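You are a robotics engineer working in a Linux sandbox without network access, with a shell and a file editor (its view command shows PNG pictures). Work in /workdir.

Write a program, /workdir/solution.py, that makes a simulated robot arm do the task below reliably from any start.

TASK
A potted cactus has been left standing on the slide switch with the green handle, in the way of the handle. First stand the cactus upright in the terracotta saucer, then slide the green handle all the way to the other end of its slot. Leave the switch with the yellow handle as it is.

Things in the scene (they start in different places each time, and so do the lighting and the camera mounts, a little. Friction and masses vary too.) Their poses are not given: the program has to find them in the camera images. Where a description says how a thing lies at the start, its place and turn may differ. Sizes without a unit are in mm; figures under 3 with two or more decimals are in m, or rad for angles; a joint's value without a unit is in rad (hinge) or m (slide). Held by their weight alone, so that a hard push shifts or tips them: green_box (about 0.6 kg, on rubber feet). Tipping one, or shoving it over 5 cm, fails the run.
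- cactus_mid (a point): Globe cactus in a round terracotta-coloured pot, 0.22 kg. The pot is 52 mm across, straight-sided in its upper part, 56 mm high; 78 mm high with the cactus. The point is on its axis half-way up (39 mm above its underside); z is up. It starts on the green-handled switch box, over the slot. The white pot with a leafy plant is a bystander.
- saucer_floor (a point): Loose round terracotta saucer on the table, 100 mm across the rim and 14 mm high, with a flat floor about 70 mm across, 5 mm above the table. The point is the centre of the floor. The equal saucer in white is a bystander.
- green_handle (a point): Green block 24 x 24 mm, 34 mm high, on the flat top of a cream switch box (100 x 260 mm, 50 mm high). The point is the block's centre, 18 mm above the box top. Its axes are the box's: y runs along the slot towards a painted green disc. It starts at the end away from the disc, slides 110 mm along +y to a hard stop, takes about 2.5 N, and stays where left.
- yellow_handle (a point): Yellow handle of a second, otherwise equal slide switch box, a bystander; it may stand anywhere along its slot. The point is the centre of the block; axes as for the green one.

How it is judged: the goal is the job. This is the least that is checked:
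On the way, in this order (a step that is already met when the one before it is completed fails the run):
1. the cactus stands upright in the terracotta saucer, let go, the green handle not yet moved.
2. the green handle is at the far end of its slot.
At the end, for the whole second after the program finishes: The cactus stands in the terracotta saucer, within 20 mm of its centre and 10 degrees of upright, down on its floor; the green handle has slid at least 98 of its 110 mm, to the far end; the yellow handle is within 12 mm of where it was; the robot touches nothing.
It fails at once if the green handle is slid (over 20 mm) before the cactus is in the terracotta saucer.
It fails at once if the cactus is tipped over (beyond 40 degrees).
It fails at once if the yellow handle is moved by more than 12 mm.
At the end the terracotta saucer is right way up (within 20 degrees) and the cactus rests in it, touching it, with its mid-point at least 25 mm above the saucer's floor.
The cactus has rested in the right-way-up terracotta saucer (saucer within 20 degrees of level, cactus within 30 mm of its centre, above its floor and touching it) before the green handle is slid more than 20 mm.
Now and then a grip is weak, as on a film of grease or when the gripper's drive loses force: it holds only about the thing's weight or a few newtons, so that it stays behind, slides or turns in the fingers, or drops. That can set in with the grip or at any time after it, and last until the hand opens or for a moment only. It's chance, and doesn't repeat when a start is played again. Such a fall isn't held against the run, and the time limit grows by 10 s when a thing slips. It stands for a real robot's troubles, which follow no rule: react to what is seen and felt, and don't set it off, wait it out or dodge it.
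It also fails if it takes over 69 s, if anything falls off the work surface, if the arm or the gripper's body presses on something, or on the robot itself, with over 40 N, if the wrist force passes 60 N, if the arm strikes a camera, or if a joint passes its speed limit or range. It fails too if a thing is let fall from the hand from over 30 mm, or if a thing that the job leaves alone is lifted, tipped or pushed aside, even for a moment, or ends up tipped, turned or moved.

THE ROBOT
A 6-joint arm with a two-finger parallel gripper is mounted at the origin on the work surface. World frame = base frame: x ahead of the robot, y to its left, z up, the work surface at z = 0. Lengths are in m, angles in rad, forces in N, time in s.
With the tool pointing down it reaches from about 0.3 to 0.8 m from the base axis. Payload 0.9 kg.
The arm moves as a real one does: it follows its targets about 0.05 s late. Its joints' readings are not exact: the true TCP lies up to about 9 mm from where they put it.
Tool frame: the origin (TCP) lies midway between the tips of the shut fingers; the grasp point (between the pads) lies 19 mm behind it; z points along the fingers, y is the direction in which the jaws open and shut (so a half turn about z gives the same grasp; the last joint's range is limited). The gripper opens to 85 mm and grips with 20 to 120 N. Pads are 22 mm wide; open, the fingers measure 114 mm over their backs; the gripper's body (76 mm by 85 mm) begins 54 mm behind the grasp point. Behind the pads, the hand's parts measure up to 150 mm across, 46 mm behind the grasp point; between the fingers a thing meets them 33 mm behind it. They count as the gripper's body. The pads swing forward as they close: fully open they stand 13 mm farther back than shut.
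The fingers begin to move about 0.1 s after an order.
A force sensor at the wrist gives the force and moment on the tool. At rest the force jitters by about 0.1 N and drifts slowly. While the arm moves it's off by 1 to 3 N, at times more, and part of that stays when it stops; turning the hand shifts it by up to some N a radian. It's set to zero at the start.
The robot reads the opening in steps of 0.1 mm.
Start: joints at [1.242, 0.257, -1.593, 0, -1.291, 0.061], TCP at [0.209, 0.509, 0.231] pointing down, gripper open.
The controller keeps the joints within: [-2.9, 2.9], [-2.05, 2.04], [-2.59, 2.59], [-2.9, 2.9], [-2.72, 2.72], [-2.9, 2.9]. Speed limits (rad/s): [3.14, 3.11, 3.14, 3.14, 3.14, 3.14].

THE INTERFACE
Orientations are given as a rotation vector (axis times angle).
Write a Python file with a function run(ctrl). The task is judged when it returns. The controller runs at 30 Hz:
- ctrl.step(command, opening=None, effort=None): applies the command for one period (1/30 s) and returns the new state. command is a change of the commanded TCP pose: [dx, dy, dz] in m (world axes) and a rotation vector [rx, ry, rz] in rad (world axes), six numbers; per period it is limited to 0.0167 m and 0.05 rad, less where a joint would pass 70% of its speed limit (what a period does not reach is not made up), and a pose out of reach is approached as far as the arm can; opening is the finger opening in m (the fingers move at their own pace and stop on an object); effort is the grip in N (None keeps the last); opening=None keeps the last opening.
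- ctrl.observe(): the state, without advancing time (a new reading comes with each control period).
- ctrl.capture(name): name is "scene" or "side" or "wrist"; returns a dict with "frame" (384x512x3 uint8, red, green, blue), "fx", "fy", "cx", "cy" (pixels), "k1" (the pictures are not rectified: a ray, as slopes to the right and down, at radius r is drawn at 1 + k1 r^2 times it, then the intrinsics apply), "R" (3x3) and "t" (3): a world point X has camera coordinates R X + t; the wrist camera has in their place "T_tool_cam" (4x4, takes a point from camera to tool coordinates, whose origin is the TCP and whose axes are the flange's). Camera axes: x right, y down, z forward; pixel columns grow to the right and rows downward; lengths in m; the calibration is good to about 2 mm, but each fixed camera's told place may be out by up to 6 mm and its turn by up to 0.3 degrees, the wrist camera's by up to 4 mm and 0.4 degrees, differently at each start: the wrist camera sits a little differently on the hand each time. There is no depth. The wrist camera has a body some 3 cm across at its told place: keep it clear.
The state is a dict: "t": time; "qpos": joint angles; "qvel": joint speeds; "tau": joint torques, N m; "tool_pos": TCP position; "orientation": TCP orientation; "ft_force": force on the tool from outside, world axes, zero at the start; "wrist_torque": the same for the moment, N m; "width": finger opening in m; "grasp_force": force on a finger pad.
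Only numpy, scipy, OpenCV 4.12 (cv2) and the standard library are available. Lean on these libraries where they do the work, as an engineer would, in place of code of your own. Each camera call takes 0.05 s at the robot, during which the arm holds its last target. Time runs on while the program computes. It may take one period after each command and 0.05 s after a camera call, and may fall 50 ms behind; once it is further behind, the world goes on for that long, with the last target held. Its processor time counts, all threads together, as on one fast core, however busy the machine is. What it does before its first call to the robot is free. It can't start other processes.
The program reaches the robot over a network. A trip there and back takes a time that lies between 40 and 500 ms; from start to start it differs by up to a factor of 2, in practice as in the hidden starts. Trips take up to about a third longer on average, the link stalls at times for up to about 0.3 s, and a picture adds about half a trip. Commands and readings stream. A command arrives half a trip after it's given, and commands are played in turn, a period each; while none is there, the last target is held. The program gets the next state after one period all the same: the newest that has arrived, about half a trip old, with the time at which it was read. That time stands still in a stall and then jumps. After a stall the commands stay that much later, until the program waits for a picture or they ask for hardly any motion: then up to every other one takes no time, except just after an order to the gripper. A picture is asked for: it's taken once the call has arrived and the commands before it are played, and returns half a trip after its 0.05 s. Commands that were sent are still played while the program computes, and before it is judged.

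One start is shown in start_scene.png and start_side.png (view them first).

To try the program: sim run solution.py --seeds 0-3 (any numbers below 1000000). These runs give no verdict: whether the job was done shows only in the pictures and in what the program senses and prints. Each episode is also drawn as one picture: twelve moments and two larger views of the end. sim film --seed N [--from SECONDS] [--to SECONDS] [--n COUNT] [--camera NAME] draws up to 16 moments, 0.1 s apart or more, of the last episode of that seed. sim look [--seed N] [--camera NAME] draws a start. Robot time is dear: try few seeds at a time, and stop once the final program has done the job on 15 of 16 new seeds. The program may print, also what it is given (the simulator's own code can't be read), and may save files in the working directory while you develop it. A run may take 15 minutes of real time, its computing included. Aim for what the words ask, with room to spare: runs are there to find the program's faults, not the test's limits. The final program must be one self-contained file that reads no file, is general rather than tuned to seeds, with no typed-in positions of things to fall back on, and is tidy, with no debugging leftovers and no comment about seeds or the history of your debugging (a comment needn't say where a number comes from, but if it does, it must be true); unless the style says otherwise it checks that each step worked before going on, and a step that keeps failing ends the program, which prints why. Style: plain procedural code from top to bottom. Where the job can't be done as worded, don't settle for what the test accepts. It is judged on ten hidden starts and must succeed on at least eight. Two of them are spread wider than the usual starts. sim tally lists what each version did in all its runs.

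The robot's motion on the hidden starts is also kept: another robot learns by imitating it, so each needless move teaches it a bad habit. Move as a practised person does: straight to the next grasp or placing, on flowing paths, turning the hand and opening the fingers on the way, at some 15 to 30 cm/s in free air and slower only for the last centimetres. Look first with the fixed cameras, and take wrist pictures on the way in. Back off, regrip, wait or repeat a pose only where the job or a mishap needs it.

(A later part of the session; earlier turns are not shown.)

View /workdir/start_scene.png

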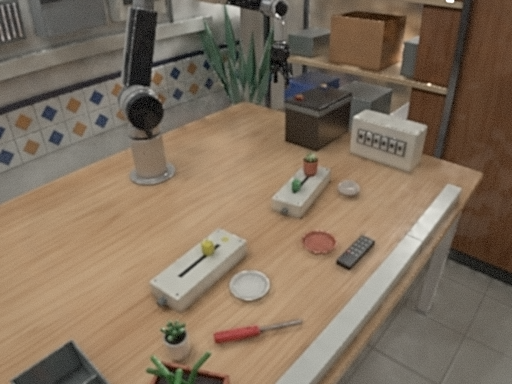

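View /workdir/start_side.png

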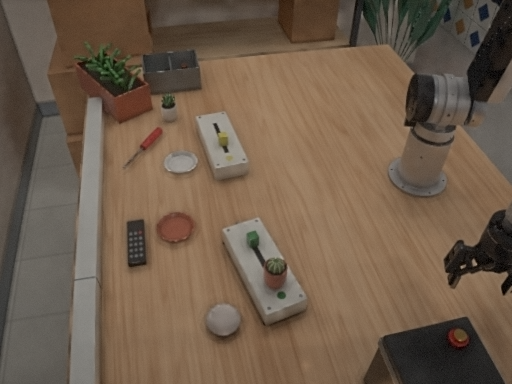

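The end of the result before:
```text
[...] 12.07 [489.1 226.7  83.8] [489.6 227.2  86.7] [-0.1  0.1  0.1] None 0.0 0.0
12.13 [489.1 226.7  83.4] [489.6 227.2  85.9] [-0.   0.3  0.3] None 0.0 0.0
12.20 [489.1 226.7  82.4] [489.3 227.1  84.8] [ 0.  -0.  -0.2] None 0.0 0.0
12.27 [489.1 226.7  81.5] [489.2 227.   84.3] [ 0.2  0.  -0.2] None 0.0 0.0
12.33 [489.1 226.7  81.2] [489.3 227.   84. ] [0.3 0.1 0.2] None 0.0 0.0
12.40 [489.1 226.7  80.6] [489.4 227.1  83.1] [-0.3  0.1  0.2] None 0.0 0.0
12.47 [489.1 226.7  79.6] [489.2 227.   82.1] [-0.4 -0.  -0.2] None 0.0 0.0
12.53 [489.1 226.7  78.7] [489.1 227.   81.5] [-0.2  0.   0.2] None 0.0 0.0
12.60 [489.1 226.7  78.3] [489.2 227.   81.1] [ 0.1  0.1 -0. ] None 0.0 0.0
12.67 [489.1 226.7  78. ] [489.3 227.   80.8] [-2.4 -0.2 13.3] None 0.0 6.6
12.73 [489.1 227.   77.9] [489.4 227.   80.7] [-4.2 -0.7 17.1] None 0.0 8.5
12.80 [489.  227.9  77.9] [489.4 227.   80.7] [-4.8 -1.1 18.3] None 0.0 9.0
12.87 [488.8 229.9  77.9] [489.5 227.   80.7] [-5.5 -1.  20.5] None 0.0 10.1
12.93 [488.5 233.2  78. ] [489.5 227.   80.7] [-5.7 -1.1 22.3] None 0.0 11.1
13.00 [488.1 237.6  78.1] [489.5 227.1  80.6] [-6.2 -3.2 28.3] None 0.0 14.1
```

```bash
cd /workdir; cat > inj.py <<'E'

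_st=_C.step
def _step(s,cmd,opening=None,effort=None):
    o=s.c.observe(); s.n=getattr(s,'n',0)
    if s.n>=DROP or (o['grasp_force']>25 and o['tool_pos'][2]>.12): s.n+=1
    if DROP<=s.n<DROP+4: opening=.058
    elif s.n==DROP+4: opening=0.0
    return _st(s,cmd,opening,effort)
_C.step=_step
E
(cat solution.py wrap.py inj.py; echo "TOUCH=0;DROP=16") > dev.py; sim run dev.py --seeds 0,13,18,19 | python3 ren.py i | grep -v drawn; sed 's#d/r{j}#d/i{j}#' wp.py > wi.py; python3 wi.py 0 13 18 19
cat > mg.py <<'E'
from off import *
import glob
ob=S.best_pot; sc=[]
for j in (4,5,6,7,8,9,10,11,12,13,14,15,16,17):
    d=pickle.load(open(f'd/r{j}.pkl','rb')); P=d['pics']; sw=d['K']['switch']; out=[]
    for k,z in ((2,sw[2]),(4,sw[2]-.045)):
        v=view(*P[k]); B=S.square(np.r_[P[k][1]['tool_pos'][:2],z],.07,.002); b,_=ob(v,B); b,s=ob(v,S.square(b,.003,.0005))
        out+=[s,ob(v,B[np.linalg.norm(B-b,axis=1)>.012])[1]]
    print(j,np.round(out,3))
E
python3 mg.py
```

View /workdir/z.png

```text
seed 0: ran (8.96 s, 0.13 s of it while the program computed)
  peaks (forces smoothed over 0.04 s; joint_speed as a share of its limit): {'wrist_N': 17.31, 'joint_speed': 0.23}
  printed:
    The cactus is not in the hand; looking for it again.
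    Stopped: the cactus isn't seen standing upright.
seed 13: ran (7.35 s, 0.14 s of it while the program computed)
  peaks (forces smoothed over 0.04 s; joint_speed as a share of its limit): {'wrist_N': 12.51, 'joint_speed': 0.25}
  printed:
    The cactus is not in the hand; looking for it again.
    Stopped: the cactus isn't seen standing upright.
seed 18: ran (8.25 s, 0.12 s of it while the program computed)
  peaks (forces smoothed over 0.04 s; joint_speed as a share of its limit): {'wrist_N': 19.22, 'joint_speed': 0.2}
  printed:
    The cactus is not in the hand; looking for it again.
    Stopped: the cactus isn't seen standing upright.
seed 19: ran (19.37 s, 0.14 s of it while the program computed)
  peaks (forces smoothed over 0.04 s; joint_speed as a share of its limit): {'wrist_N': 26.7, 'joint_speed': 0.3}
  printed:
    The cactus is not in the hand; looking for it again.
    sag -0.0020000000000000018 True
    The cactus stands 1 mm from the saucer's centre.
    contact 0.0033543781466158634
    The green handle is 109 mm along its slot.
    Done.
4 run
4 [0.072 0.029 0.118 0.033]
5 [0.083 0.027 0.133 0.037]
6 [0.088 0.048 0.126 0.038]
7 [0.079 0.027 0.134 0.037]
8 [0.085 0.03  0.135 0.035]
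9 [0.07  0.036 0.108 0.025]
10 [0.082 0.03  0.141 0.035]
11 [0.083 0.035 0.132 0.034]
12 [0.083 0.026 0.135 0.033]
13 [0.071 0.026 0.111 0.027]
14 [0.069 0.046 0.106 0.028]
15 [0.072 0.031 0.113 0.029]
16 [0.074 0.022 0.112 0.024]
17 [0.085 0.048 0.131 0.033]
```

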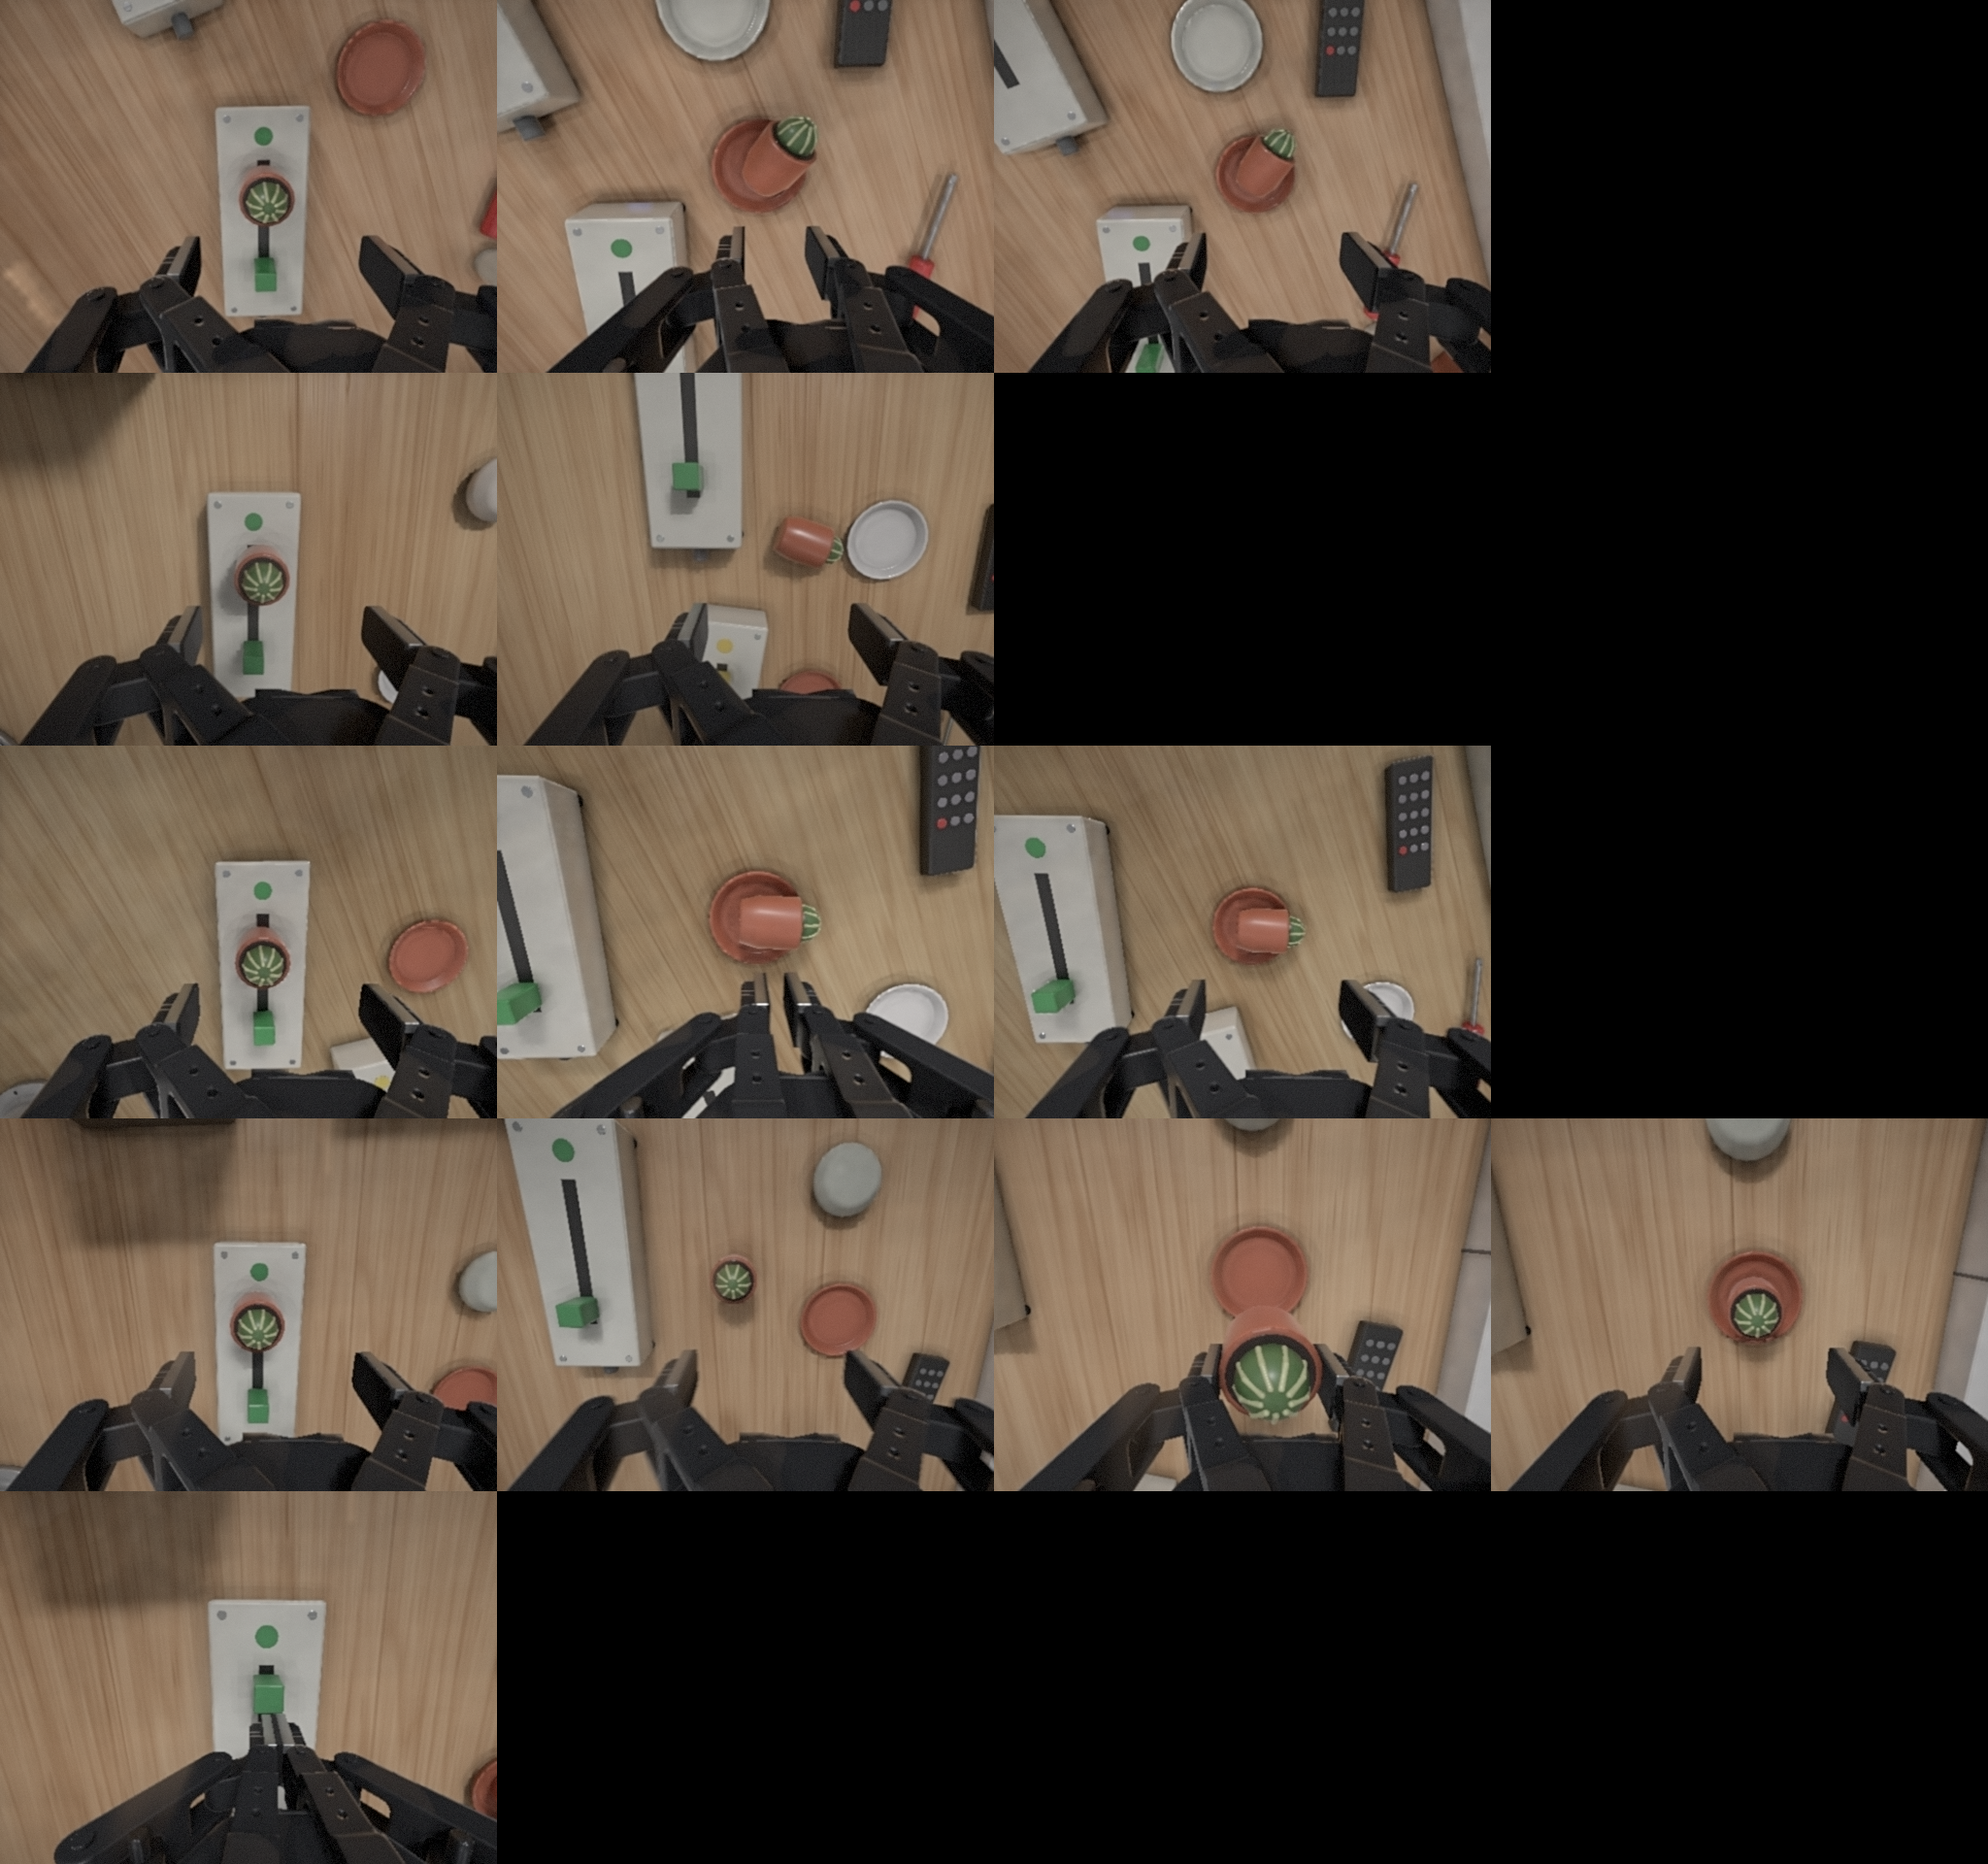

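```bash
cd /workdir; cat > st.py <<'E'
from off import *
def pert(v,g):
    v=dict(v); v['frame']=np.clip(v['frame']*np.array(g)+np.random.randn(384,512,3)*2,0,255).astype(np.uint8); return v
G=[(1,1,1),(.65,.65,.65),(1.35,1.35,1.35),(1.08,1,.9),(.93,1,1.08),(1,1.05,1),(1,.95,1)]
for g in G:
    bad=[];ps=[]
    for j in range(20):
        d=pickle.load(open(f'd/g{j}.pkl','rb')); R=[]
        for gg in((1,1,1),g):
            vs=[view(pert(d[n],gg)) for n in('scene','side')]
            sw,p=S.find_switch_and_pot(vs); R.append((sw,p,S.find_saucer(vs)))
        if any(x is None for x in R[1]): bad.append((j,'none'));continue
        e=[np.abs(a[:2]-b[:2]).max() for a,b in zip(*R)]+[abs(R[0][0][3]-R[1][0][3])/8]
        if max(e)>.013: bad.append((j,np.round(e,3).tolist()))
    for j in (4,5,6,7,8,9,10,11,12,13,14,15,16,17):
        d=pickle.load(open(f'd/r{j}.pkl','rb')); P=d['pics']; ref=d['K']['switch']
        vs=[view(P[k][0]) for k in(0,1)]; sw,p=S.find_switch_and_pot(vs); sa=S.find_saucer(vs)
        W=[view(pert(v,g),s) for v,s in P[2:]]
        sw=S.fit_switch(W[0],sw+np.r_[np.random.uniform(-.006,.006,2),0,np.random.uniform(-.04,.04)])
        if sw is None or np.abs(sw-ref)[:3].max()>.003 or abs(sw[3]-ref[3])>.015: bad.append((j,'sw',None if sw is None else (sw-ref).round(4).tolist()))
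        b=S.fit_pot(W[0],p,[ref[2]],.04)
        if b is None: bad.append((j,'pot'))
        else: ps.append(S.best_pot(W[0],b[None])[1])
        s1=S.fit_saucer(W[1],sa,ref[2]-.05); s2=S.fit_saucer(W[2],sa,ref[2]-.05)
        if s1 is None or s2 is None or np.abs(s1-s2).max()>.004: bad.append((j,'sau',s1,s2))
        tr=S.handle_travel(W[3],ref)[1]
        if tr is None or tr<.107: bad.append((j,'tr',tr))
    print(g,min(ps),bad)
for j in (0,13,18,19):
    d=pickle.load(open(f'd/i{j}.pkl','rb')); P=d['pics'][3 if j in(13,19) else 4]; v=view(*P)
    print(j,[S.best_pot(v,S.square(np.r_[P[1]['tool_pos'][:2],z],.07,.001))[1] for z in(-.003,.047)])
E
python3 st.py
```

```text
(1, 1, 1) 0.06966671 []
(0.65, 0.65, 0.65) 0.06615559 []
(1.35, 1.35, 1.35) 0.069995396 []
(1.08, 1, 0.9) 0.07178893 [(8, 'none'), (10, 'none'), (8, 'sau', array([ 0.66771644, -0.03669723]), array([ 0.66738622, -0.03232139]))]
(0.93, 1, 1.08) 0.0672895 []
(1, 1.05, 1) 0.06962056 []
(1, 0.95, 1) 0.06986319 []
0 [np.float32(0.042110056), np.float32(0.038879436)]
13 [np.float32(0.02386597), np.float32(0.028900351)]
18 [np.float32(0.026173212), np.float32(0.02513633)]
19 [np.float32(0.07194379), np.float32(0.035072003)]
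```

```bash
cd /workdir; cat > c2.py <<'E'
from off import *
import glob
E=[]
for f in glob.glob('d/r*.pkl'):
    d=pickle.load(open(f,'rb')); p0=d['pics'][0][1]['tool_pos']; t=np.array([s['t'] for c,o,s in d['log']])
    for v,s in d['pics'][2:]:
        i=np.where(t<s['t']-1e-6)[0][-1]; E.append([np.linalg.norm(d['log'][i][0][:3]+p0-s['tool_pos']),np.abs(s['qvel']).max(),s['t']-t[i]])
E=np.array(E); print(len(E),E.max(0),E.min(0),np.sort(E[:,0])[-6:])
for j in range(20):
    d=pickle.load(open(f'd/g{j}.pkl','rb')); vs=[view(d[n]) for n in('scene','side')]; sw,p=S.find_switch_and_pot(vs); o=[]
    for v in vs:
        a=S.sample(v,'pale',S.at(S.GRID,.05)); m=np.median(a)
        b=np.median(S.sample(v,'pale',S.placed(np.array([[x,y,0] for x in np.arange(-.05,.17,.01) for y in(-.035,.035)]),sw)[None]))
        o+=[m,b,b/m]
    print(j,np.round(o,2))
E
python3 c2.py
```

```text
69 [0.0028371  0.01310668 0.5583    ] [0.00033339 0.00086539 0.1334    ] [0.00185915 0.00187086 0.00195156 0.00196955 0.00212197 0.0028371 ]
0 [0.61 0.87 1.42 0.57 0.86 1.51]
1 [0.6  0.85 1.43 0.58 0.88 1.52]
2 [0.58 0.85 1.47 0.55 0.83 1.51]
3 [0.6  0.85 1.42 0.59 0.87 1.49]
4 [0.59 0.85 1.45 0.57 0.85 1.49]
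5 [0.62 0.87 1.41 0.6  0.87 1.46]
6 [0.63 0.85 1.35 0.58 0.84 1.46]
7 [0.58 0.85 1.45 0.57 0.88 1.54]
8 [0.64 0.8  1.26 0.59 0.85 1.45]
9 [0.61 0.88 1.44 0.57 0.85 1.49]
10 [0.6  0.86 1.42 0.57 0.84 1.47]
11 [0.59 0.86 1.47 0.57 0.84 1.48]
12 [0.6  0.82 1.37 0.58 0.87 1.5 ]
13 [0.6  0.87 1.43 0.57 0.88 1.55]
14 [0.62 0.85 1.37 0.57 0.86 1.5 ]
15 [0.62 0.87 1.39 0.59 0.87 1.46]
16 [0.59 0.86 1.45 0.57 0.87 1.53]
17 [0.63 0.86 1.36 0.59 0.88 1.48]
18 [0.6  0.82 1.37 0.58 0.86 1.49]
19 [0.6  0.86 1.42 0.57 0.87 1.53]
```

```bash
cd /workdir; cat > ed4.py <<'E'
exec(open('ed.py').read().split("rep('then push")[0])
rep('    print("sag", sag, seen is not None)\n','')
rep('            print("contact", ctrl.observe()["tool_pos"][2] - top)\n','')
rep('def find_switch_and_pot(','''def box_tops(views):
    """For each view, where it is clearly paler than the table at the height of the box tops."""
    pale = np.array([sample(v, "pale", at(GRID, BOX_TOP)) for v in views])
    return np.clip((pale / np.median(pale, axis=(1, 2), keepdims=True) - 1.12) / 0.14, 0, 1)


def find_switch_and_pot(''')
rep('plans(views, "pale", BOX_TOP, 0.68, 0.76).mean(0)','box_tops(views).mean(0)')
rep('plans(views, "pale", BOX_TOP, 0.68, 0.76).min(0)','box_tops(views).min(0)')
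rep('"pale": 0.06}\n','"pale": 0.06}\nRIM_SCORE = 0.05            # least contrast of rim against soil that counts as an upright pot\n')
s=s.replace('score > 0.05 else','score > RIM_SCORE else')
rep('def grip_pot(','''def seek(ctrl, hand, find):
    """Take wrist pictures until find(view) gives something. Returns the last view and that result or None."""
    for _ in range(TRIES):
        view = look(ctrl, "wrist")
        result = find(view)
        if result is not None:
            break
    reached = ctrl.observe()["tool_pos"]
    if np.linalg.norm(reached - hand[:3]) > 0.006:    # the controller cut a move short
        hand[:3] = reached
    return view, result


def grip_pot(''')
fn('handle_travel','''
def fit_handle(view, switch):
    """The switch's pose by its green disc and how far along the slot the handle is; None if either isn't seen."""
    switch = fit_outline(view, "green", ring(0.009, 0, DISC_AHEAD), switch, [0, 1])
    if switch is None:
        return None
    ahead = unit(switch[3])
    places = np.arange(0, TRAVEL + 0.001, 0.002)
    tops = np.array([placed(square(np.array([x, 0, HANDLE_TOP]), 0.012, 0.004), switch) for x in places])
    guess = switch + np.r_[places[sample(view, "green", tops).mean(1).argmax()] * ahead, 0, 0]
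    handle = fit_outline(view, "green", block(0.024, 0.024, 0.001, HANDLE_TOP), guess, [0, 1])
    return None if handle is None else (switch, (handle - switch)[:2] @ ahead)
''')
rep('''        switch, travel = handle_travel(look(ctrl, "wrist"), switch)
        if switch is None:
            return "the green handle and its disc aren't seen where they should be"
''','''        _, seen = seek(ctrl, hand, lambda v: fit_handle(v, switch))
        if seen is None:
            return "the green handle and its disc aren't seen where they should be"
        switch, travel = seen
''')
rep('''    view = look(ctrl, "wrist")
    if ctrl.observe()["width"] < EMPTY:
        return saucer, False
    seen, sag = fit_saucer(view, saucer, table), pot_sag(view, hand)
    saucer = saucer if seen is None else seen
''','''    view, seen = seek(ctrl, hand, lambda v: fit_saucer(v, saucer, table))
    if ctrl.observe()["width"] < EMPTY:
        return saucer, False
    saucer = saucer if seen is None else seen
    sag = pot_sag(view, hand)
''')
fn('move_cactus','''
def move_cactus(ctrl, hand, switch, pot, saucer, obstacles):
    """Step 1. Returns the switch's pose as the wrist camera saw it, and None or the reason for giving up."""
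    move(ctrl, hand, [(np.r_[pot, LOOK_HEIGHT, within_wrist_range(pot, switch[3])], FAST)], OPEN)
    view, switch = seek(ctrl, hand, lambda v: fit_switch(v, switch))
    if switch is None:
        return None, "the wrist camera doesn't find the green switch box"
    table = switch[2] - BOX_TOP
    base = fit_pot(view, pot, [switch[2]], 0.040)
    if base is None:
        _, base = seek(ctrl, hand, lambda v: fit_pot(v, pot, [switch[2]], 0.070))

    for _ in range(TRIES):
        if base is None:
            return switch, "the cactus isn't seen standing upright"
        pot, delivered = base[:2], False
        if grip_pot(ctrl, hand, base, clear_yaw(obstacles, pot, base[2] > table + 0.02, hand[3])):
            pot, delivered = carry_pot(ctrl, hand, saucer, clear_yaw(obstacles, saucer, False, hand[3]), table)
        if delivered:
            saucer, floors, spread = pot, [table + SAUCER_FLOOR], 0.050
            move(ctrl, hand, [(height(hand, table + CARRY_HEIGHT), CARRY)], RELEASE)
        else:
            print("The cactus is not in the hand; looking for it again.")
            floors, spread = [table, switch[2]], 0.070
            move(ctrl, hand, [(np.r_[pot, LOOK_HEIGHT, hand[3]], CARRY)], OPEN)

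        view, base = seek(ctrl, hand, lambda v: fit_pot(v, pot, floors, spread))
        seen = fit_saucer(view, saucer, table)
        if seen is not None:
            saucer = seen
            if base is not None and np.linalg.norm(base[:2] - saucer) < 0.010:
                print(f"The cactus stands {1000 * np.linalg.norm(base[:2] - saucer):.0f} mm from the saucer's centre.")
                return switch, None
    return switch, f"the cactus isn't seen in the saucer after {TRIES} tries"
''')
rep('def ring(radius, z, x=0.0)','def ring(radius, z, x=0.0)')
open('solution.py','w').write(s.rstrip()+'\n')
E
python3 ed4.py; sed -i 's/tr=S.handle_travel(W\[3\],ref)\[1\]/tr=(S.fit_handle(W[3],ref) or (0,None))[1]/' st.py; python3 st.py; sed -n '/^# -* motion/,$p' solution.py; awk 'length>120' solution.py
```

```text
(1, 1, 1) 0.06779723 []
(0.65, 0.65, 0.65) 0.06547904 []
(1.35, 1.35, 1.35) 0.07028315 []
(1.08, 1, 0.9) 0.070644185 [(8, 'sau', array([ 0.66876121, -0.03650491]), array([ 0.66826053, -0.03238461]))]
(0.93, 1, 1.08) 0.06856695 []
(1, 1.05, 1) 0.06888828 []
(1, 0.95, 1) 0.06879602 []
0 [np.float32(0.042110056), np.float32(0.038879436)]
13 [np.float32(0.02386597), np.float32(0.028900351)]
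18 [np.float32(0.026173212), np.float32(0.02513633)]
19 [np.float32(0.07194379), np.float32(0.035072003)]
# ---------------------------------------------------------------- motion

def move(ctrl, hand, legs, opening=None, stop=None, ramp=0.35, press_from=None):
    """Follow (pose, speed) legs with rounded corners, updating the commanded pose `hand` in place.

    With press_from (the vertical force read in free air) the height gives way to keep PRESS_FORCE.
    Returns the state at which stop(state) held, or None if the path was followed to its end.
    """
    points, times = [hand.copy()], [0.0]
    for goal, speed in legs:
        change = goal - points[-1]
        times.append(times[-1] + max(np.linalg.norm(change[:3]) / speed, abs(change[3]) / TURN_RATE, 1e-3))
        points.append(goal)
    clock = np.arange(0, times[-1] + DT, DT)
    window = np.hanning(round(ramp / DT) + 2)[1:-1]
    steps = [np.convolve(np.diff(np.interp(clock, times, axis)), window / window.sum())
             for axis in np.transpose(points)]
    for step in np.transpose(steps):
        if press_from is not None:
            step[2] = PRESS_GAIN * (ctrl.observe()["ft_force"][2] - press_from - PRESS_FORCE)
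        state = ctrl.step([*step[:3], 0, 0, step[3]], opening=opening, effort=GRIP_FORCE)
        hand += step
        if stop and stop(state):
            return state
    return None


def creep_down(ctrl, hand, bottom, stop):
    """Sink until stop(state); returns that state, or None at the bottom.

    The command stays within LEAD of the newest reading, which bounds the contact force whatever the link's delay.
    """
    state = ctrl.observe()
    for _ in range(round(10 / DT)):
        if stop(state):
            return state
        if state["tool_pos"][2] < bottom:
            break
        sink = np.clip(hand[2] - state["tool_pos"][2] + LEAD, 0, CREEP * DT)
        state = ctrl.step([0, 0, -sink, 0, 0, 0])
        hand[2] -= sink
    return None


def work_fingers(ctrl, opening, done):
    """Hold the arm still and move the fingers until done(state), for 1.5 s at most."""
    for _ in range(45):
        state = ctrl.step(np.zeros(6), opening=opening, effort=GRIP_FORCE)
        if done(state):
            break
    return state


def height(pose, z):
    return np.r_[pose[:2], z, pose[3]]


def pressed(ctrl, direction, force):
    """A test for a force on the tool along a direction, counted from the present reading."""
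    rest = ctrl.observe()["ft_force"]
    return lambda state: (state["ft_force"] - rest) @ direction > force


def within_wrist_range(xy, yaw):
    bearing = np.arctan2(xy[1], xy[0])
    return bearing + np.clip((yaw - bearing + np.pi) % (2 * np.pi) - np.pi, -WRIST_RANGE, WRIST_RANGE)


def clear_yaw(obstacles, xy, on_box, wanted):
    """The yaw nearest the wanted one at which the open fingers have room around a pot standing at xy."""
    boxes, tall = obstacles
    turns = np.radians(np.arange(-90, 91, 5))
    yaws = within_wrist_range(xy, wanted + turns)
    fingers = np.array([[x, side * y, 0] for x in (-0.015, 0, 0.015) for y in (0.038, 0.047, 0.056) for side in (-1, 1)])
    feet = np.array([placed(fingers, np.r_[xy, 0, yaw])[:, :2] for yaw in yaws])
    blocked = lookup(tall if on_box else np.maximum(boxes, tall), feet).max(1)
    return yaws[np.argmin(np.maximum(blocked, 0.4) + 0.15 * np.abs(turns))]


# ---------------------------------------------------------------- the steps

def seek(ctrl, hand, find):
    """Take wrist pictures until find(view) gives something. Returns the last view and that result or None."""
    for _ in range(TRIES):
        view = look(ctrl, "wrist")
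        result = find(view)
        if result is not None:
            break
    reached = ctrl.observe()["tool_pos"]
    if np.linalg.norm(reached - hand[:3]) > 0.006:    # the controller cut a move short
        hand[:3] = reached
    return view, result


def grip_pot(ctrl, hand, base, yaw):
    """Come down around the pot and close on it. Returns whether it is gripped; if not, the fingers are open."""
    grasp = np.r_[base[:2], base[2] + GRIP_HEIGHT, yaw]
    legs = [(height(grasp, base[2] + 0.105), CARRY), (height(grasp, grasp[2] + 0.015), LOWER), (grasp, NEAR)]
    if move(ctrl, hand, legs, OPEN, pressed(ctrl, UP, BUMP)):
        return False
    state = work_fingers(ctrl, SHUT, lambda s: s["grasp_force"] > 0.7 * GRIP_FORCE or s["width"] < EMPTY)
    if abs(state["width"] - POT_WIDTH) < 0.006:
        return True
    work_fingers(ctrl, OPEN, lambda s: s["width"] > RELEASE)
    return False


def set_down(ctrl, hand, goal, doubt):
    """Lower the pot until it is borne, which may be up to doubt above the goal, and let go."""
    bumped, touching, held = pressed(ctrl, UP, BUMP), pressed(ctrl, UP, 3.5), ctrl.observe()["width"]
    near = goal[2] + doubt + 0.020
    legs = [(height(goal, near), LOWER), (height(goal, goal[2] + doubt), NEAR)]
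    move(ctrl, hand, legs, stop=lambda s: bumped(s) or s["width"] < held - 0.003)
    creep_down(ctrl, hand, goal[2] - 0.008,
               lambda s: bumped(s) or s["width"] < EMPTY or (touching(s) and s["tool_pos"][2] < near))
    work_fingers(ctrl, RELEASE, lambda s: s["width"] > POT_WIDTH + 0.006)


def carry_pot(ctrl, hand, saucer, yaw, table):
    """Take the gripped pot to the saucer and stand it there. Returns where to look for it and if it got there."""
    top = table + CARRY_HEIGHT
    lookout = np.r_[saucer - 0.020 * unit(yaw), top, yaw]    # from here the pot hides less of the saucer
    legs = [(height(hand, hand[2] + 0.010), NEAR), (height(hand, top), CARRY), (lookout, CARRY)]
    state = move(ctrl, hand, legs, stop=lambda s: s["width"] < EMPTY)
    if state:
        return state["tool_pos"][:2], False
    view, seen = seek(ctrl, hand, lambda v: fit_saucer(v, saucer, table))
    if ctrl.observe()["width"] < EMPTY:
        return saucer, False
    saucer = saucer if seen is None else seen
    sag = pot_sag(view, hand)
    goal = np.r_[saucer, table + SAUCER_FLOOR + GRIP_HEIGHT, yaw]
    set_down(ctrl, hand, goal, 0.035 if sag is None else 0.003 + max(sag, 0))
    return saucer, True


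def move_cactus(ctrl, hand, switch, pot, saucer, obstacles):
    """Step 1. Returns the switch's pose as the wrist camera saw it, and None or the reason for giving up."""
    move(ctrl, hand, [(np.r_[pot, LOOK_HEIGHT, within_wrist_range(pot, switch[3])], FAST)], OPEN)
    view, switch = seek(ctrl, hand, lambda v: fit_switch(v, switch))
    if switch is None:
        return None, "the wrist camera doesn't find the green switch box"
    table = switch[2] - BOX_TOP
    base = fit_pot(view, pot, [switch[2]], 0.040)
    if base is None:
        _, base = seek(ctrl, hand, lambda v: fit_pot(v, pot, [switch[2]], 0.070))

    for _ in range(TRIES):
        if base is None:
            return switch, "the cactus isn't seen standing upright"
        pot, delivered = base[:2], False
        if grip_pot(ctrl, hand, base, clear_yaw(obstacles, pot, base[2] > table + 0.02, hand[3])):
            pot, delivered = carry_pot(ctrl, hand, saucer, clear_yaw(obstacles, saucer, False, hand[3]), table)
        if delivered:
            saucer, floors, spread = pot, [table + SAUCER_FLOOR], 0.050
            move(ctrl, hand, [(height(hand, table + CARRY_HEIGHT), CARRY)], RELEASE)
        else:
            print("The cactus is not in the hand; looking for it again.")
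            floors, spread = [table, switch[2]], 0.070
            move(ctrl, hand, [(np.r_[pot, LOOK_HEIGHT, hand[3]], CARRY)], OPEN)

        view, base = seek(ctrl, hand, lambda v: fit_pot(v, pot, floors, spread))
        seen = fit_saucer(view, saucer, table)
        if seen is not None:
            saucer = seen
            if base is not None and np.linalg.norm(base[:2] - saucer) < 0.010:
                print(f"The cactus stands {1000 * np.linalg.norm(base[:2] - saucer):.0f} mm from the saucer's centre.")
                return switch, None
    return switch, f"the cactus isn't seen in the saucer after {TRIES} tries"


def slide_handle(ctrl, hand, switch):
    """Step 2: press the shut fingertips on the handle's top and slide it to its stop.

    Returns None or the reason for giving up.
    """
    ahead = unit(switch[3])
    yaw = within_wrist_range(switch[:2], switch[3])
    top, high = switch[2] + HANDLE_TOP, switch[2] - BOX_TOP + CARRY_HEIGHT
    travel = 0.0
    for _ in range(TRIES):
        start = np.r_[switch[:2] + travel * ahead, top, yaw]
        free, touching = ctrl.observe()["ft_force"][2], pressed(ctrl, UP, 5)
        legs = [(height(start, high), FAST), (height(start, top + 0.020), LOWER), (height(start, top + 0.003), NEAR)]
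        move(ctrl, hand, legs, SHUT, pressed(ctrl, UP, BUMP))
        contact = creep_down(ctrl, hand, top - 0.010, touching)
        if contact and contact["tool_pos"][2] < top + 0.012:
            slow, end = (hand + np.r_[max(x - travel, 0) * ahead, 0, 0] for x in (TRAVEL - 0.002, TRAVEL + 0.005))
            move(ctrl, hand, [(slow, NEAR), (end, 2 * CREEP)], stop=pressed(ctrl, np.r_[-ahead, 0], 1.5 * BUMP),
                 ramp=0.5, press_from=free)
        move(ctrl, hand, [(height(hand, hand[2] + 0.010), NEAR), (height(hand, high), CARRY)])
        _, seen = seek(ctrl, hand, lambda v: fit_handle(v, switch))
        if seen is None:
            return "the green handle and its disc aren't seen where they should be"
        switch, travel = seen
        print(f"The green handle is {1000 * travel:.0f} mm along its slot.")
        if travel > TRAVEL - 0.004:
            return None
    return f"the green handle isn't at the end of its slot after {TRIES} tries"


def run(ctrl):
    for _ in range(TRIES):
        views = [look(ctrl, "scene"), look(ctrl, "side")]
        switch, pot = find_switch_and_pot(views)
        saucer = find_saucer(views)
        if switch is not None and saucer is not None:
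            break
    else:
        print("Stopped: the fixed cameras don't find the green switch and the terracotta saucer.")
        return

    state = ctrl.observe()
    x_axis = Rotation.from_rotvec(state["orientation"]).apply([1, 0, 0])
    hand = np.r_[state["tool_pos"], np.arctan2(x_axis[1], x_axis[0])]

    switch, trouble = move_cactus(ctrl, hand, switch, pot, saucer, find_obstacles(views))
    if trouble is None:
        trouble = slide_handle(ctrl, hand, switch)
    print("Done." if trouble is None else f"Stopped: {trouble}.")
    fingers = np.array([[x, side * y, 0] for x in (-0.015, 0, 0.015) for y in (0.038, 0.047, 0.056) for side in (-1, 1)])
```

```bash
cd /workdir; python3 - <<'E'
s=open('solution.py').read()
s=s.replace("for x in (-0.015, 0, 0.015) for y in (0.038, 0.047, 0.056) for side in (-1, 1)])","for x in (-0.015, 0, 0.015)\n                        for y in (0.038, 0.047, 0.056) for side in (-1, 1)])")
open('solution.py','w').write(s)
E
sim run solution.py --seeds 1000-1015 | tee f.log | grep -v -e printed -e drawn; sim tally | tail -4
python3 - <<'E'
import re,cv2,numpy as np
fs=re.findall(r'picture: (\S+)',open('/workdir/f.log').read()); print(len(fs),fs[:1])
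ims=[]
for f in fs:
    im=cv2.imread(f)[675:]; im=cv2.resize(im,None,fx=.55,fy=.55,interpolation=cv2.INTER_AREA); cv2.putText(im,f[-8:-4],(5,40),0,.7,(0,255,255),2); ims.append(im)
ims+=[ims[0]*0]*(-len(ims)%3)
cv2.imwrite('/workdir/z.png',np.vstack([np.hstack(ims[i:i+3]) for i in range(0,len(ims),3)]))
E
```

View /workdir/z.png

```text
seed 1000: ran (16.48 s)
  peaks (forces smoothed over 0.04 s; joint_speed as a share of its limit): {'wrist_N': 36.09, 'joint_speed': 0.3}
    The cactus stands 1 mm from the saucer's centre.
    The green handle is 111 mm along its slot.
    Done.
seed 1001: ran (16.47 s)
  peaks (forces smoothed over 0.04 s; joint_speed as a share of its limit): {'wrist_N': 27.77, 'joint_speed': 0.25}
    The cactus stands 4 mm from the saucer's centre.
    The green handle is 111 mm along its slot.
    Done.
seed 1002: ran (15.74 s)
  peaks (forces smoothed over 0.04 s; joint_speed as a share of its limit): {'wrist_N': 30.03, 'joint_speed': 0.18}
    The cactus stands 1 mm from the saucer's centre.
    The green handle is 111 mm along its slot.
    Done.
seed 1003: ran (16.82 s)
  peaks (forces smoothed over 0.04 s; joint_speed as a share of its limit): {'wrist_N': 32.49, 'joint_speed': 0.26}
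    The cactus stands 0 mm from the saucer's centre.
    The green handle is 110 mm along its slot.
    Done.
seed 1004: ran (17.26 s)
  peaks (forces smoothed over 0.04 s; joint_speed as a share of its limit): {'wrist_N': 35.37, 'joint_speed': 0.29}
    The cactus stands 2 mm from the saucer's centre.
    The green handle is 111 mm along its slot.
    Done.
seed 1005: ran (15.72 s)
  peaks (forces smoothed over 0.04 s; joint_speed as a share of its limit): {'wrist_N': 36.29, 'joint_speed': 0.27}
    The cactus stands 2 mm from the saucer's centre.
    The green handle is 111 mm along its slot.
    Done.
seed 1006: ran (15.92 s)
  peaks (forces smoothed over 0.04 s; joint_speed as a share of its limit): {'wrist_N': 26.43, 'joint_speed': 0.24}
    The cactus stands 2 mm from the saucer's centre.
    The green handle is 111 mm along its slot.
    Done.
seed 1007: ran (15.14 s)
  peaks (forces smoothed over 0.04 s; joint_speed as a share of its limit): {'wrist_N': 27.7, 'joint_speed': 0.29}
    The cactus stands 0 mm from the saucer's centre.
    The green handle is 112 mm along its slot.
    Done.
seed 1008: ran (14.71 s)
  peaks (forces smoothed over 0.04 s; joint_speed as a share of its limit): {'wrist_N': 26.89, 'joint_speed': 0.26}
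    The cactus stands 3 mm from the saucer's centre.
    The green handle is 111 mm along its slot.
    Done.
seed 1009: ran (16.41 s)
  peaks (forces smoothed over 0.04 s; joint_speed as a share of its limit): {'wrist_N': 29.07, 'joint_speed': 0.28}
    The cactus stands 1 mm from the saucer's centre.
    The green handle is 110 mm along its slot.
    Done.
seed 1010: ran (15.53 s)
  peaks (forces smoothed over 0.04 s; joint_speed as a share of its limit): {'wrist_N': 33.49, 'joint_speed': 0.46}
    The cactus stands 3 mm from the saucer's centre.
    The green handle is 111 mm along its slot.
    Done.
seed 1011: ran (14.37 s)
  peaks (forces smoothed over 0.04 s; joint_speed as a share of its limit): {'wrist_N': 26.64, 'joint_speed': 0.28}
    The cactus stands 0 mm from the saucer's centre.
    The green handle is 111 mm along its slot.
    Done.
seed 1012: ran (17.67 s)
  peaks (forces smoothed over 0.04 s; joint_speed as a share of its limit): {'wrist_N': 30.25, 'joint_speed': 0.27}
    The cactus stands 3 mm from the saucer's centre.
    The green handle is 110 mm along its slot.
    Done.
seed 1013: ran (16.09 s)
  peaks (forces smoothed over 0.04 s; joint_speed as a share of its limit): {'wrist_N': 31.26, 'joint_speed': 0.28}
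    The cactus stands 2 mm from the saucer's centre.
    The green handle is 111 mm along its slot.
    Done.
seed 1014: ran (15.24 s)
  peaks (forces smoothed over 0.04 s; joint_speed as a share of its limit): {'wrist_N': 23.94, 'joint_speed': 0.28}
    The cactus stands 1 mm from the saucer's centre.
    The green handle is 111 mm along its slot.
    Done.
seed 1015: ran (15.21 s)
  peaks (forces smoothed over 0.04 s; joint_speed as a share of its limit): {'wrist_N': 32.21, 'joint_speed': 0.32}
    The cactus stands 3 mm from the saucer's centre.
    The green handle is 111 mm along its slot.
    Done.
16 run
version 6, dev.py: 8 runs, on seeds 4-11; peak wrist force 43 N, highest fall 0 mm, largest shift of a thing to be left alone 0 mm
version 7, dev.py: 8 runs, on seeds 7,10,12-17; peak wrist force 33 N, highest fall 0 mm, largest shift of a thing to be left alone 0 mm
version 8, dev.py: 4 runs, on seeds 0,13,18-19; peak wrist force 27 N, highest fall 85 mm, largest shift of a thing to be left alone 0 mm
version 9, solution.py as it stands: 16 runs, on seeds 1000-1015; peak wrist force 36 N, highest fall 0 mm, largest shift of a thing to be left alone 0 mm
16 ['/workdir/pics/film_66_1000.png']
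```

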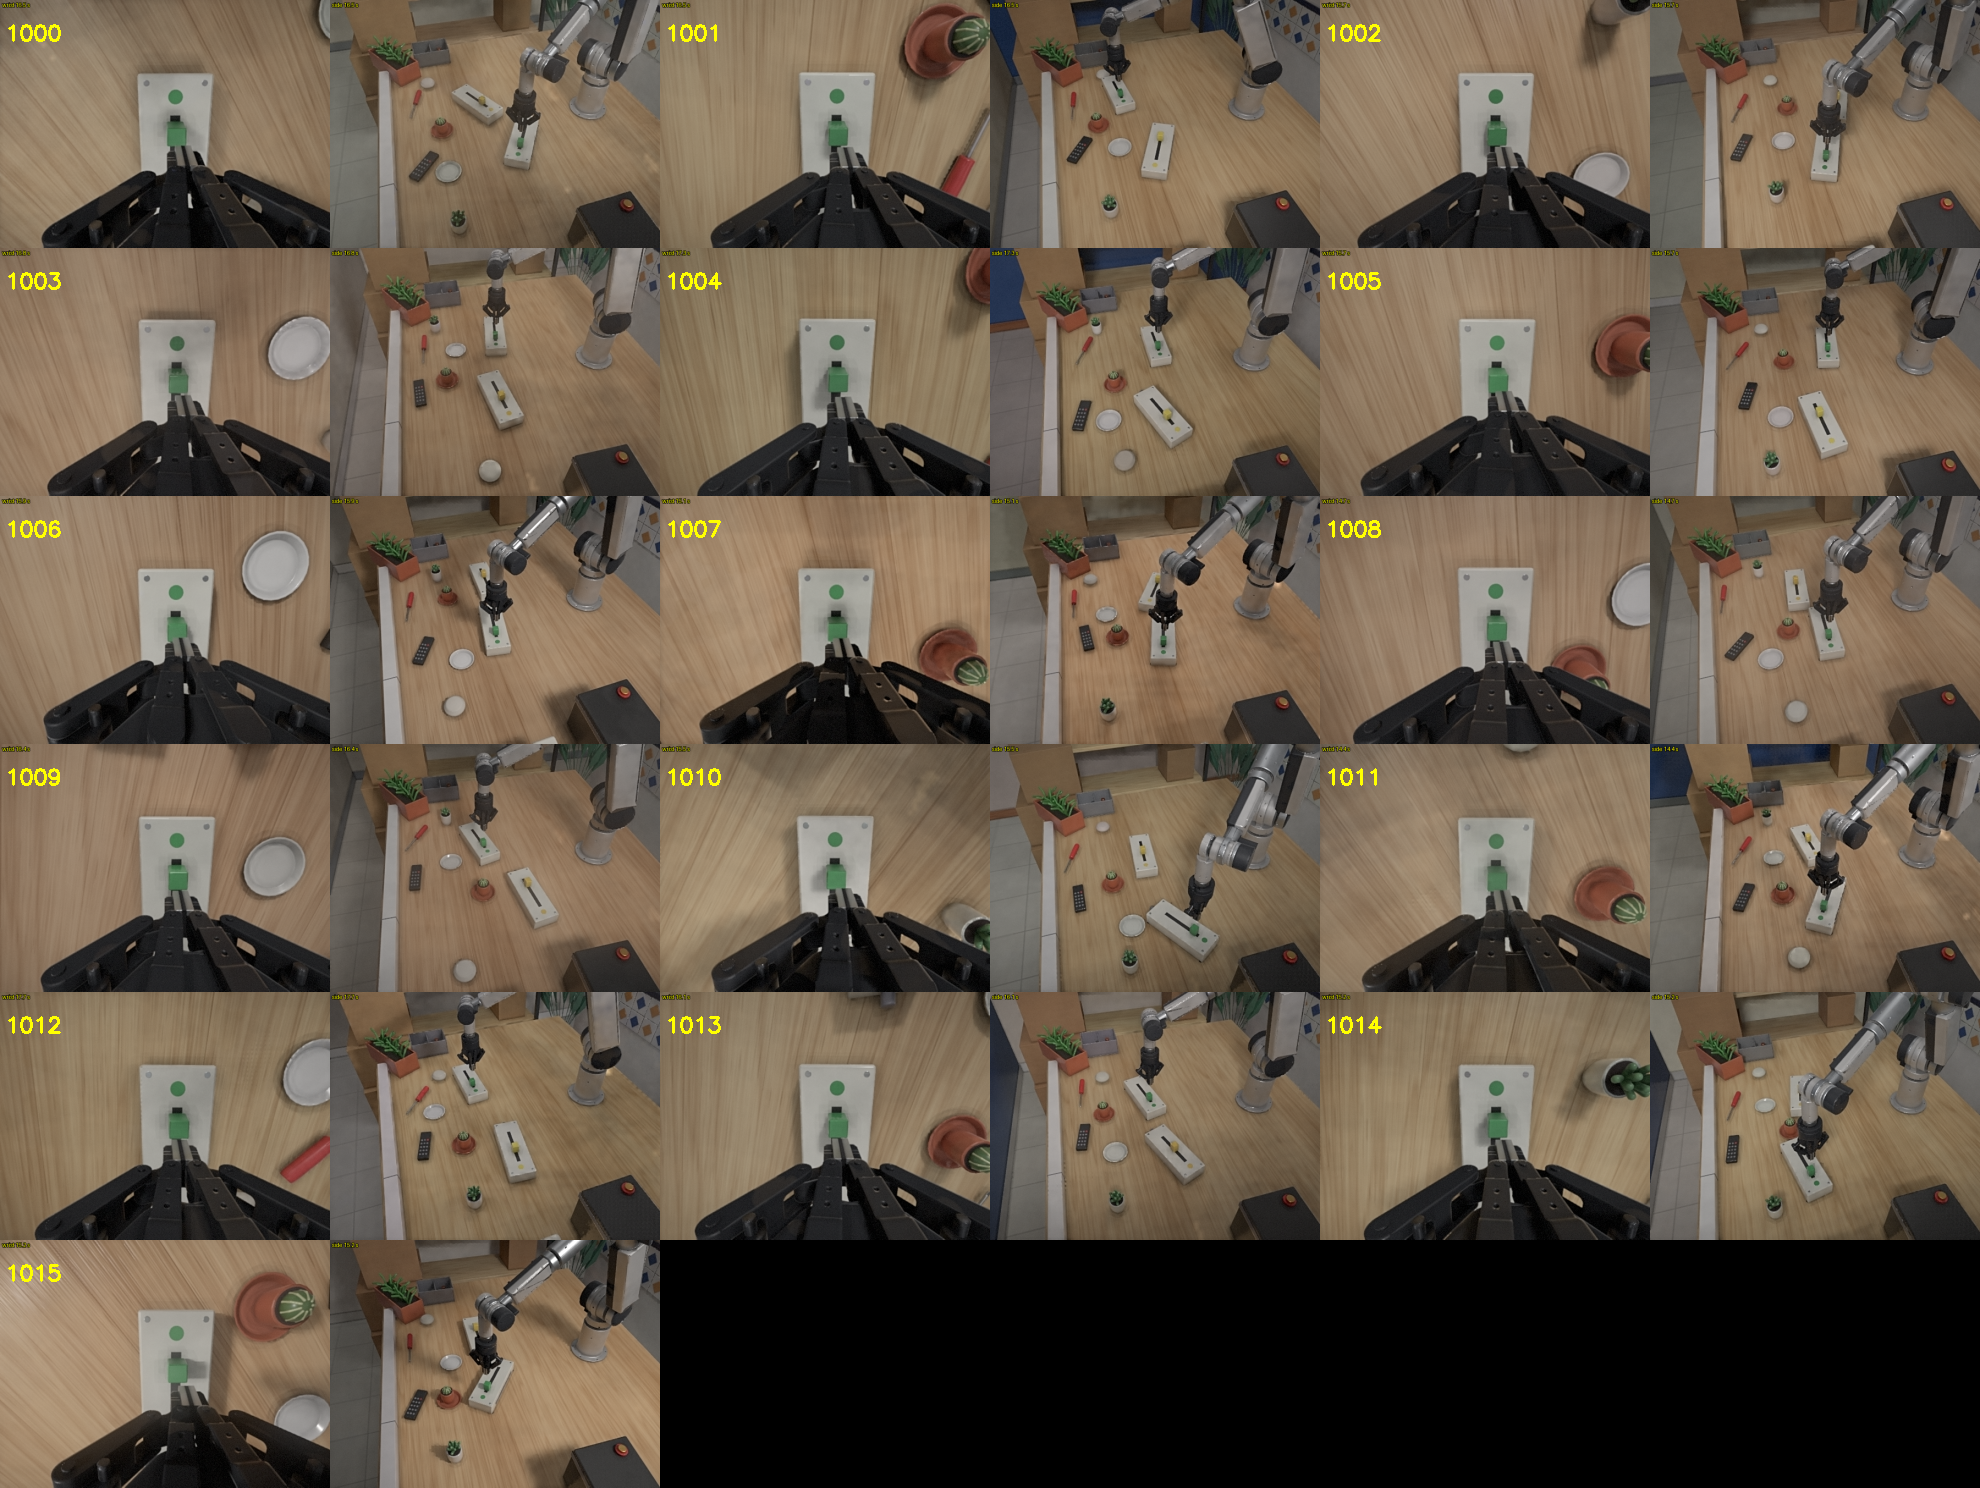

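```bash
cd /workdir; python3 - <<'E'
from off import *
for j in (7,10,12,13,14,15,16,17):
    d=pickle.load(open(f'd/r{j}.pkl','rb')); ref=d['K']['switch']; sw,tr=S.fit_handle(view(*d['pics'][-1]),ref)
    print(j,round(1000*np.linalg.norm((sw-ref)[:2]),1))
E
mkdir -p dev && mv *.py *.sh *.log l7 l10 m?.png o.png z.png d dev/ && mv dev/solution.py . ; rm -rf __pycache__; grep -n "print\|seed\|open(" solution.py; sim tally | tail -1; ls
```

```text
7 0.9
10 4.0
12 1.5
13 1.0
14 2.0
15 3.8
16 3.3
17 3.5
417:            print("The cactus is not in the hand; looking for it again.")
426:                print(f"The cactus stands {1000 * np.linalg.norm(base[:2] - saucer):.0f} mm from the saucer's centre.")
455:        print(f"The green handle is {1000 * travel:.0f} mm along its slot.")
469:        print("Stopped: the fixed cameras don't find the green switch and the terracotta saucer.")
479:    print("Done." if trouble is None else f"Stopped: {trouble}.")
version 9, solution.py as it stands: 16 runs, on seeds 1000-1015; peak wrist force 36 N, highest fall 0 mm, largest shift of a thing to be left alone 0 mm
dev
pics
solution.py
start_scene.png
start_side.png
```

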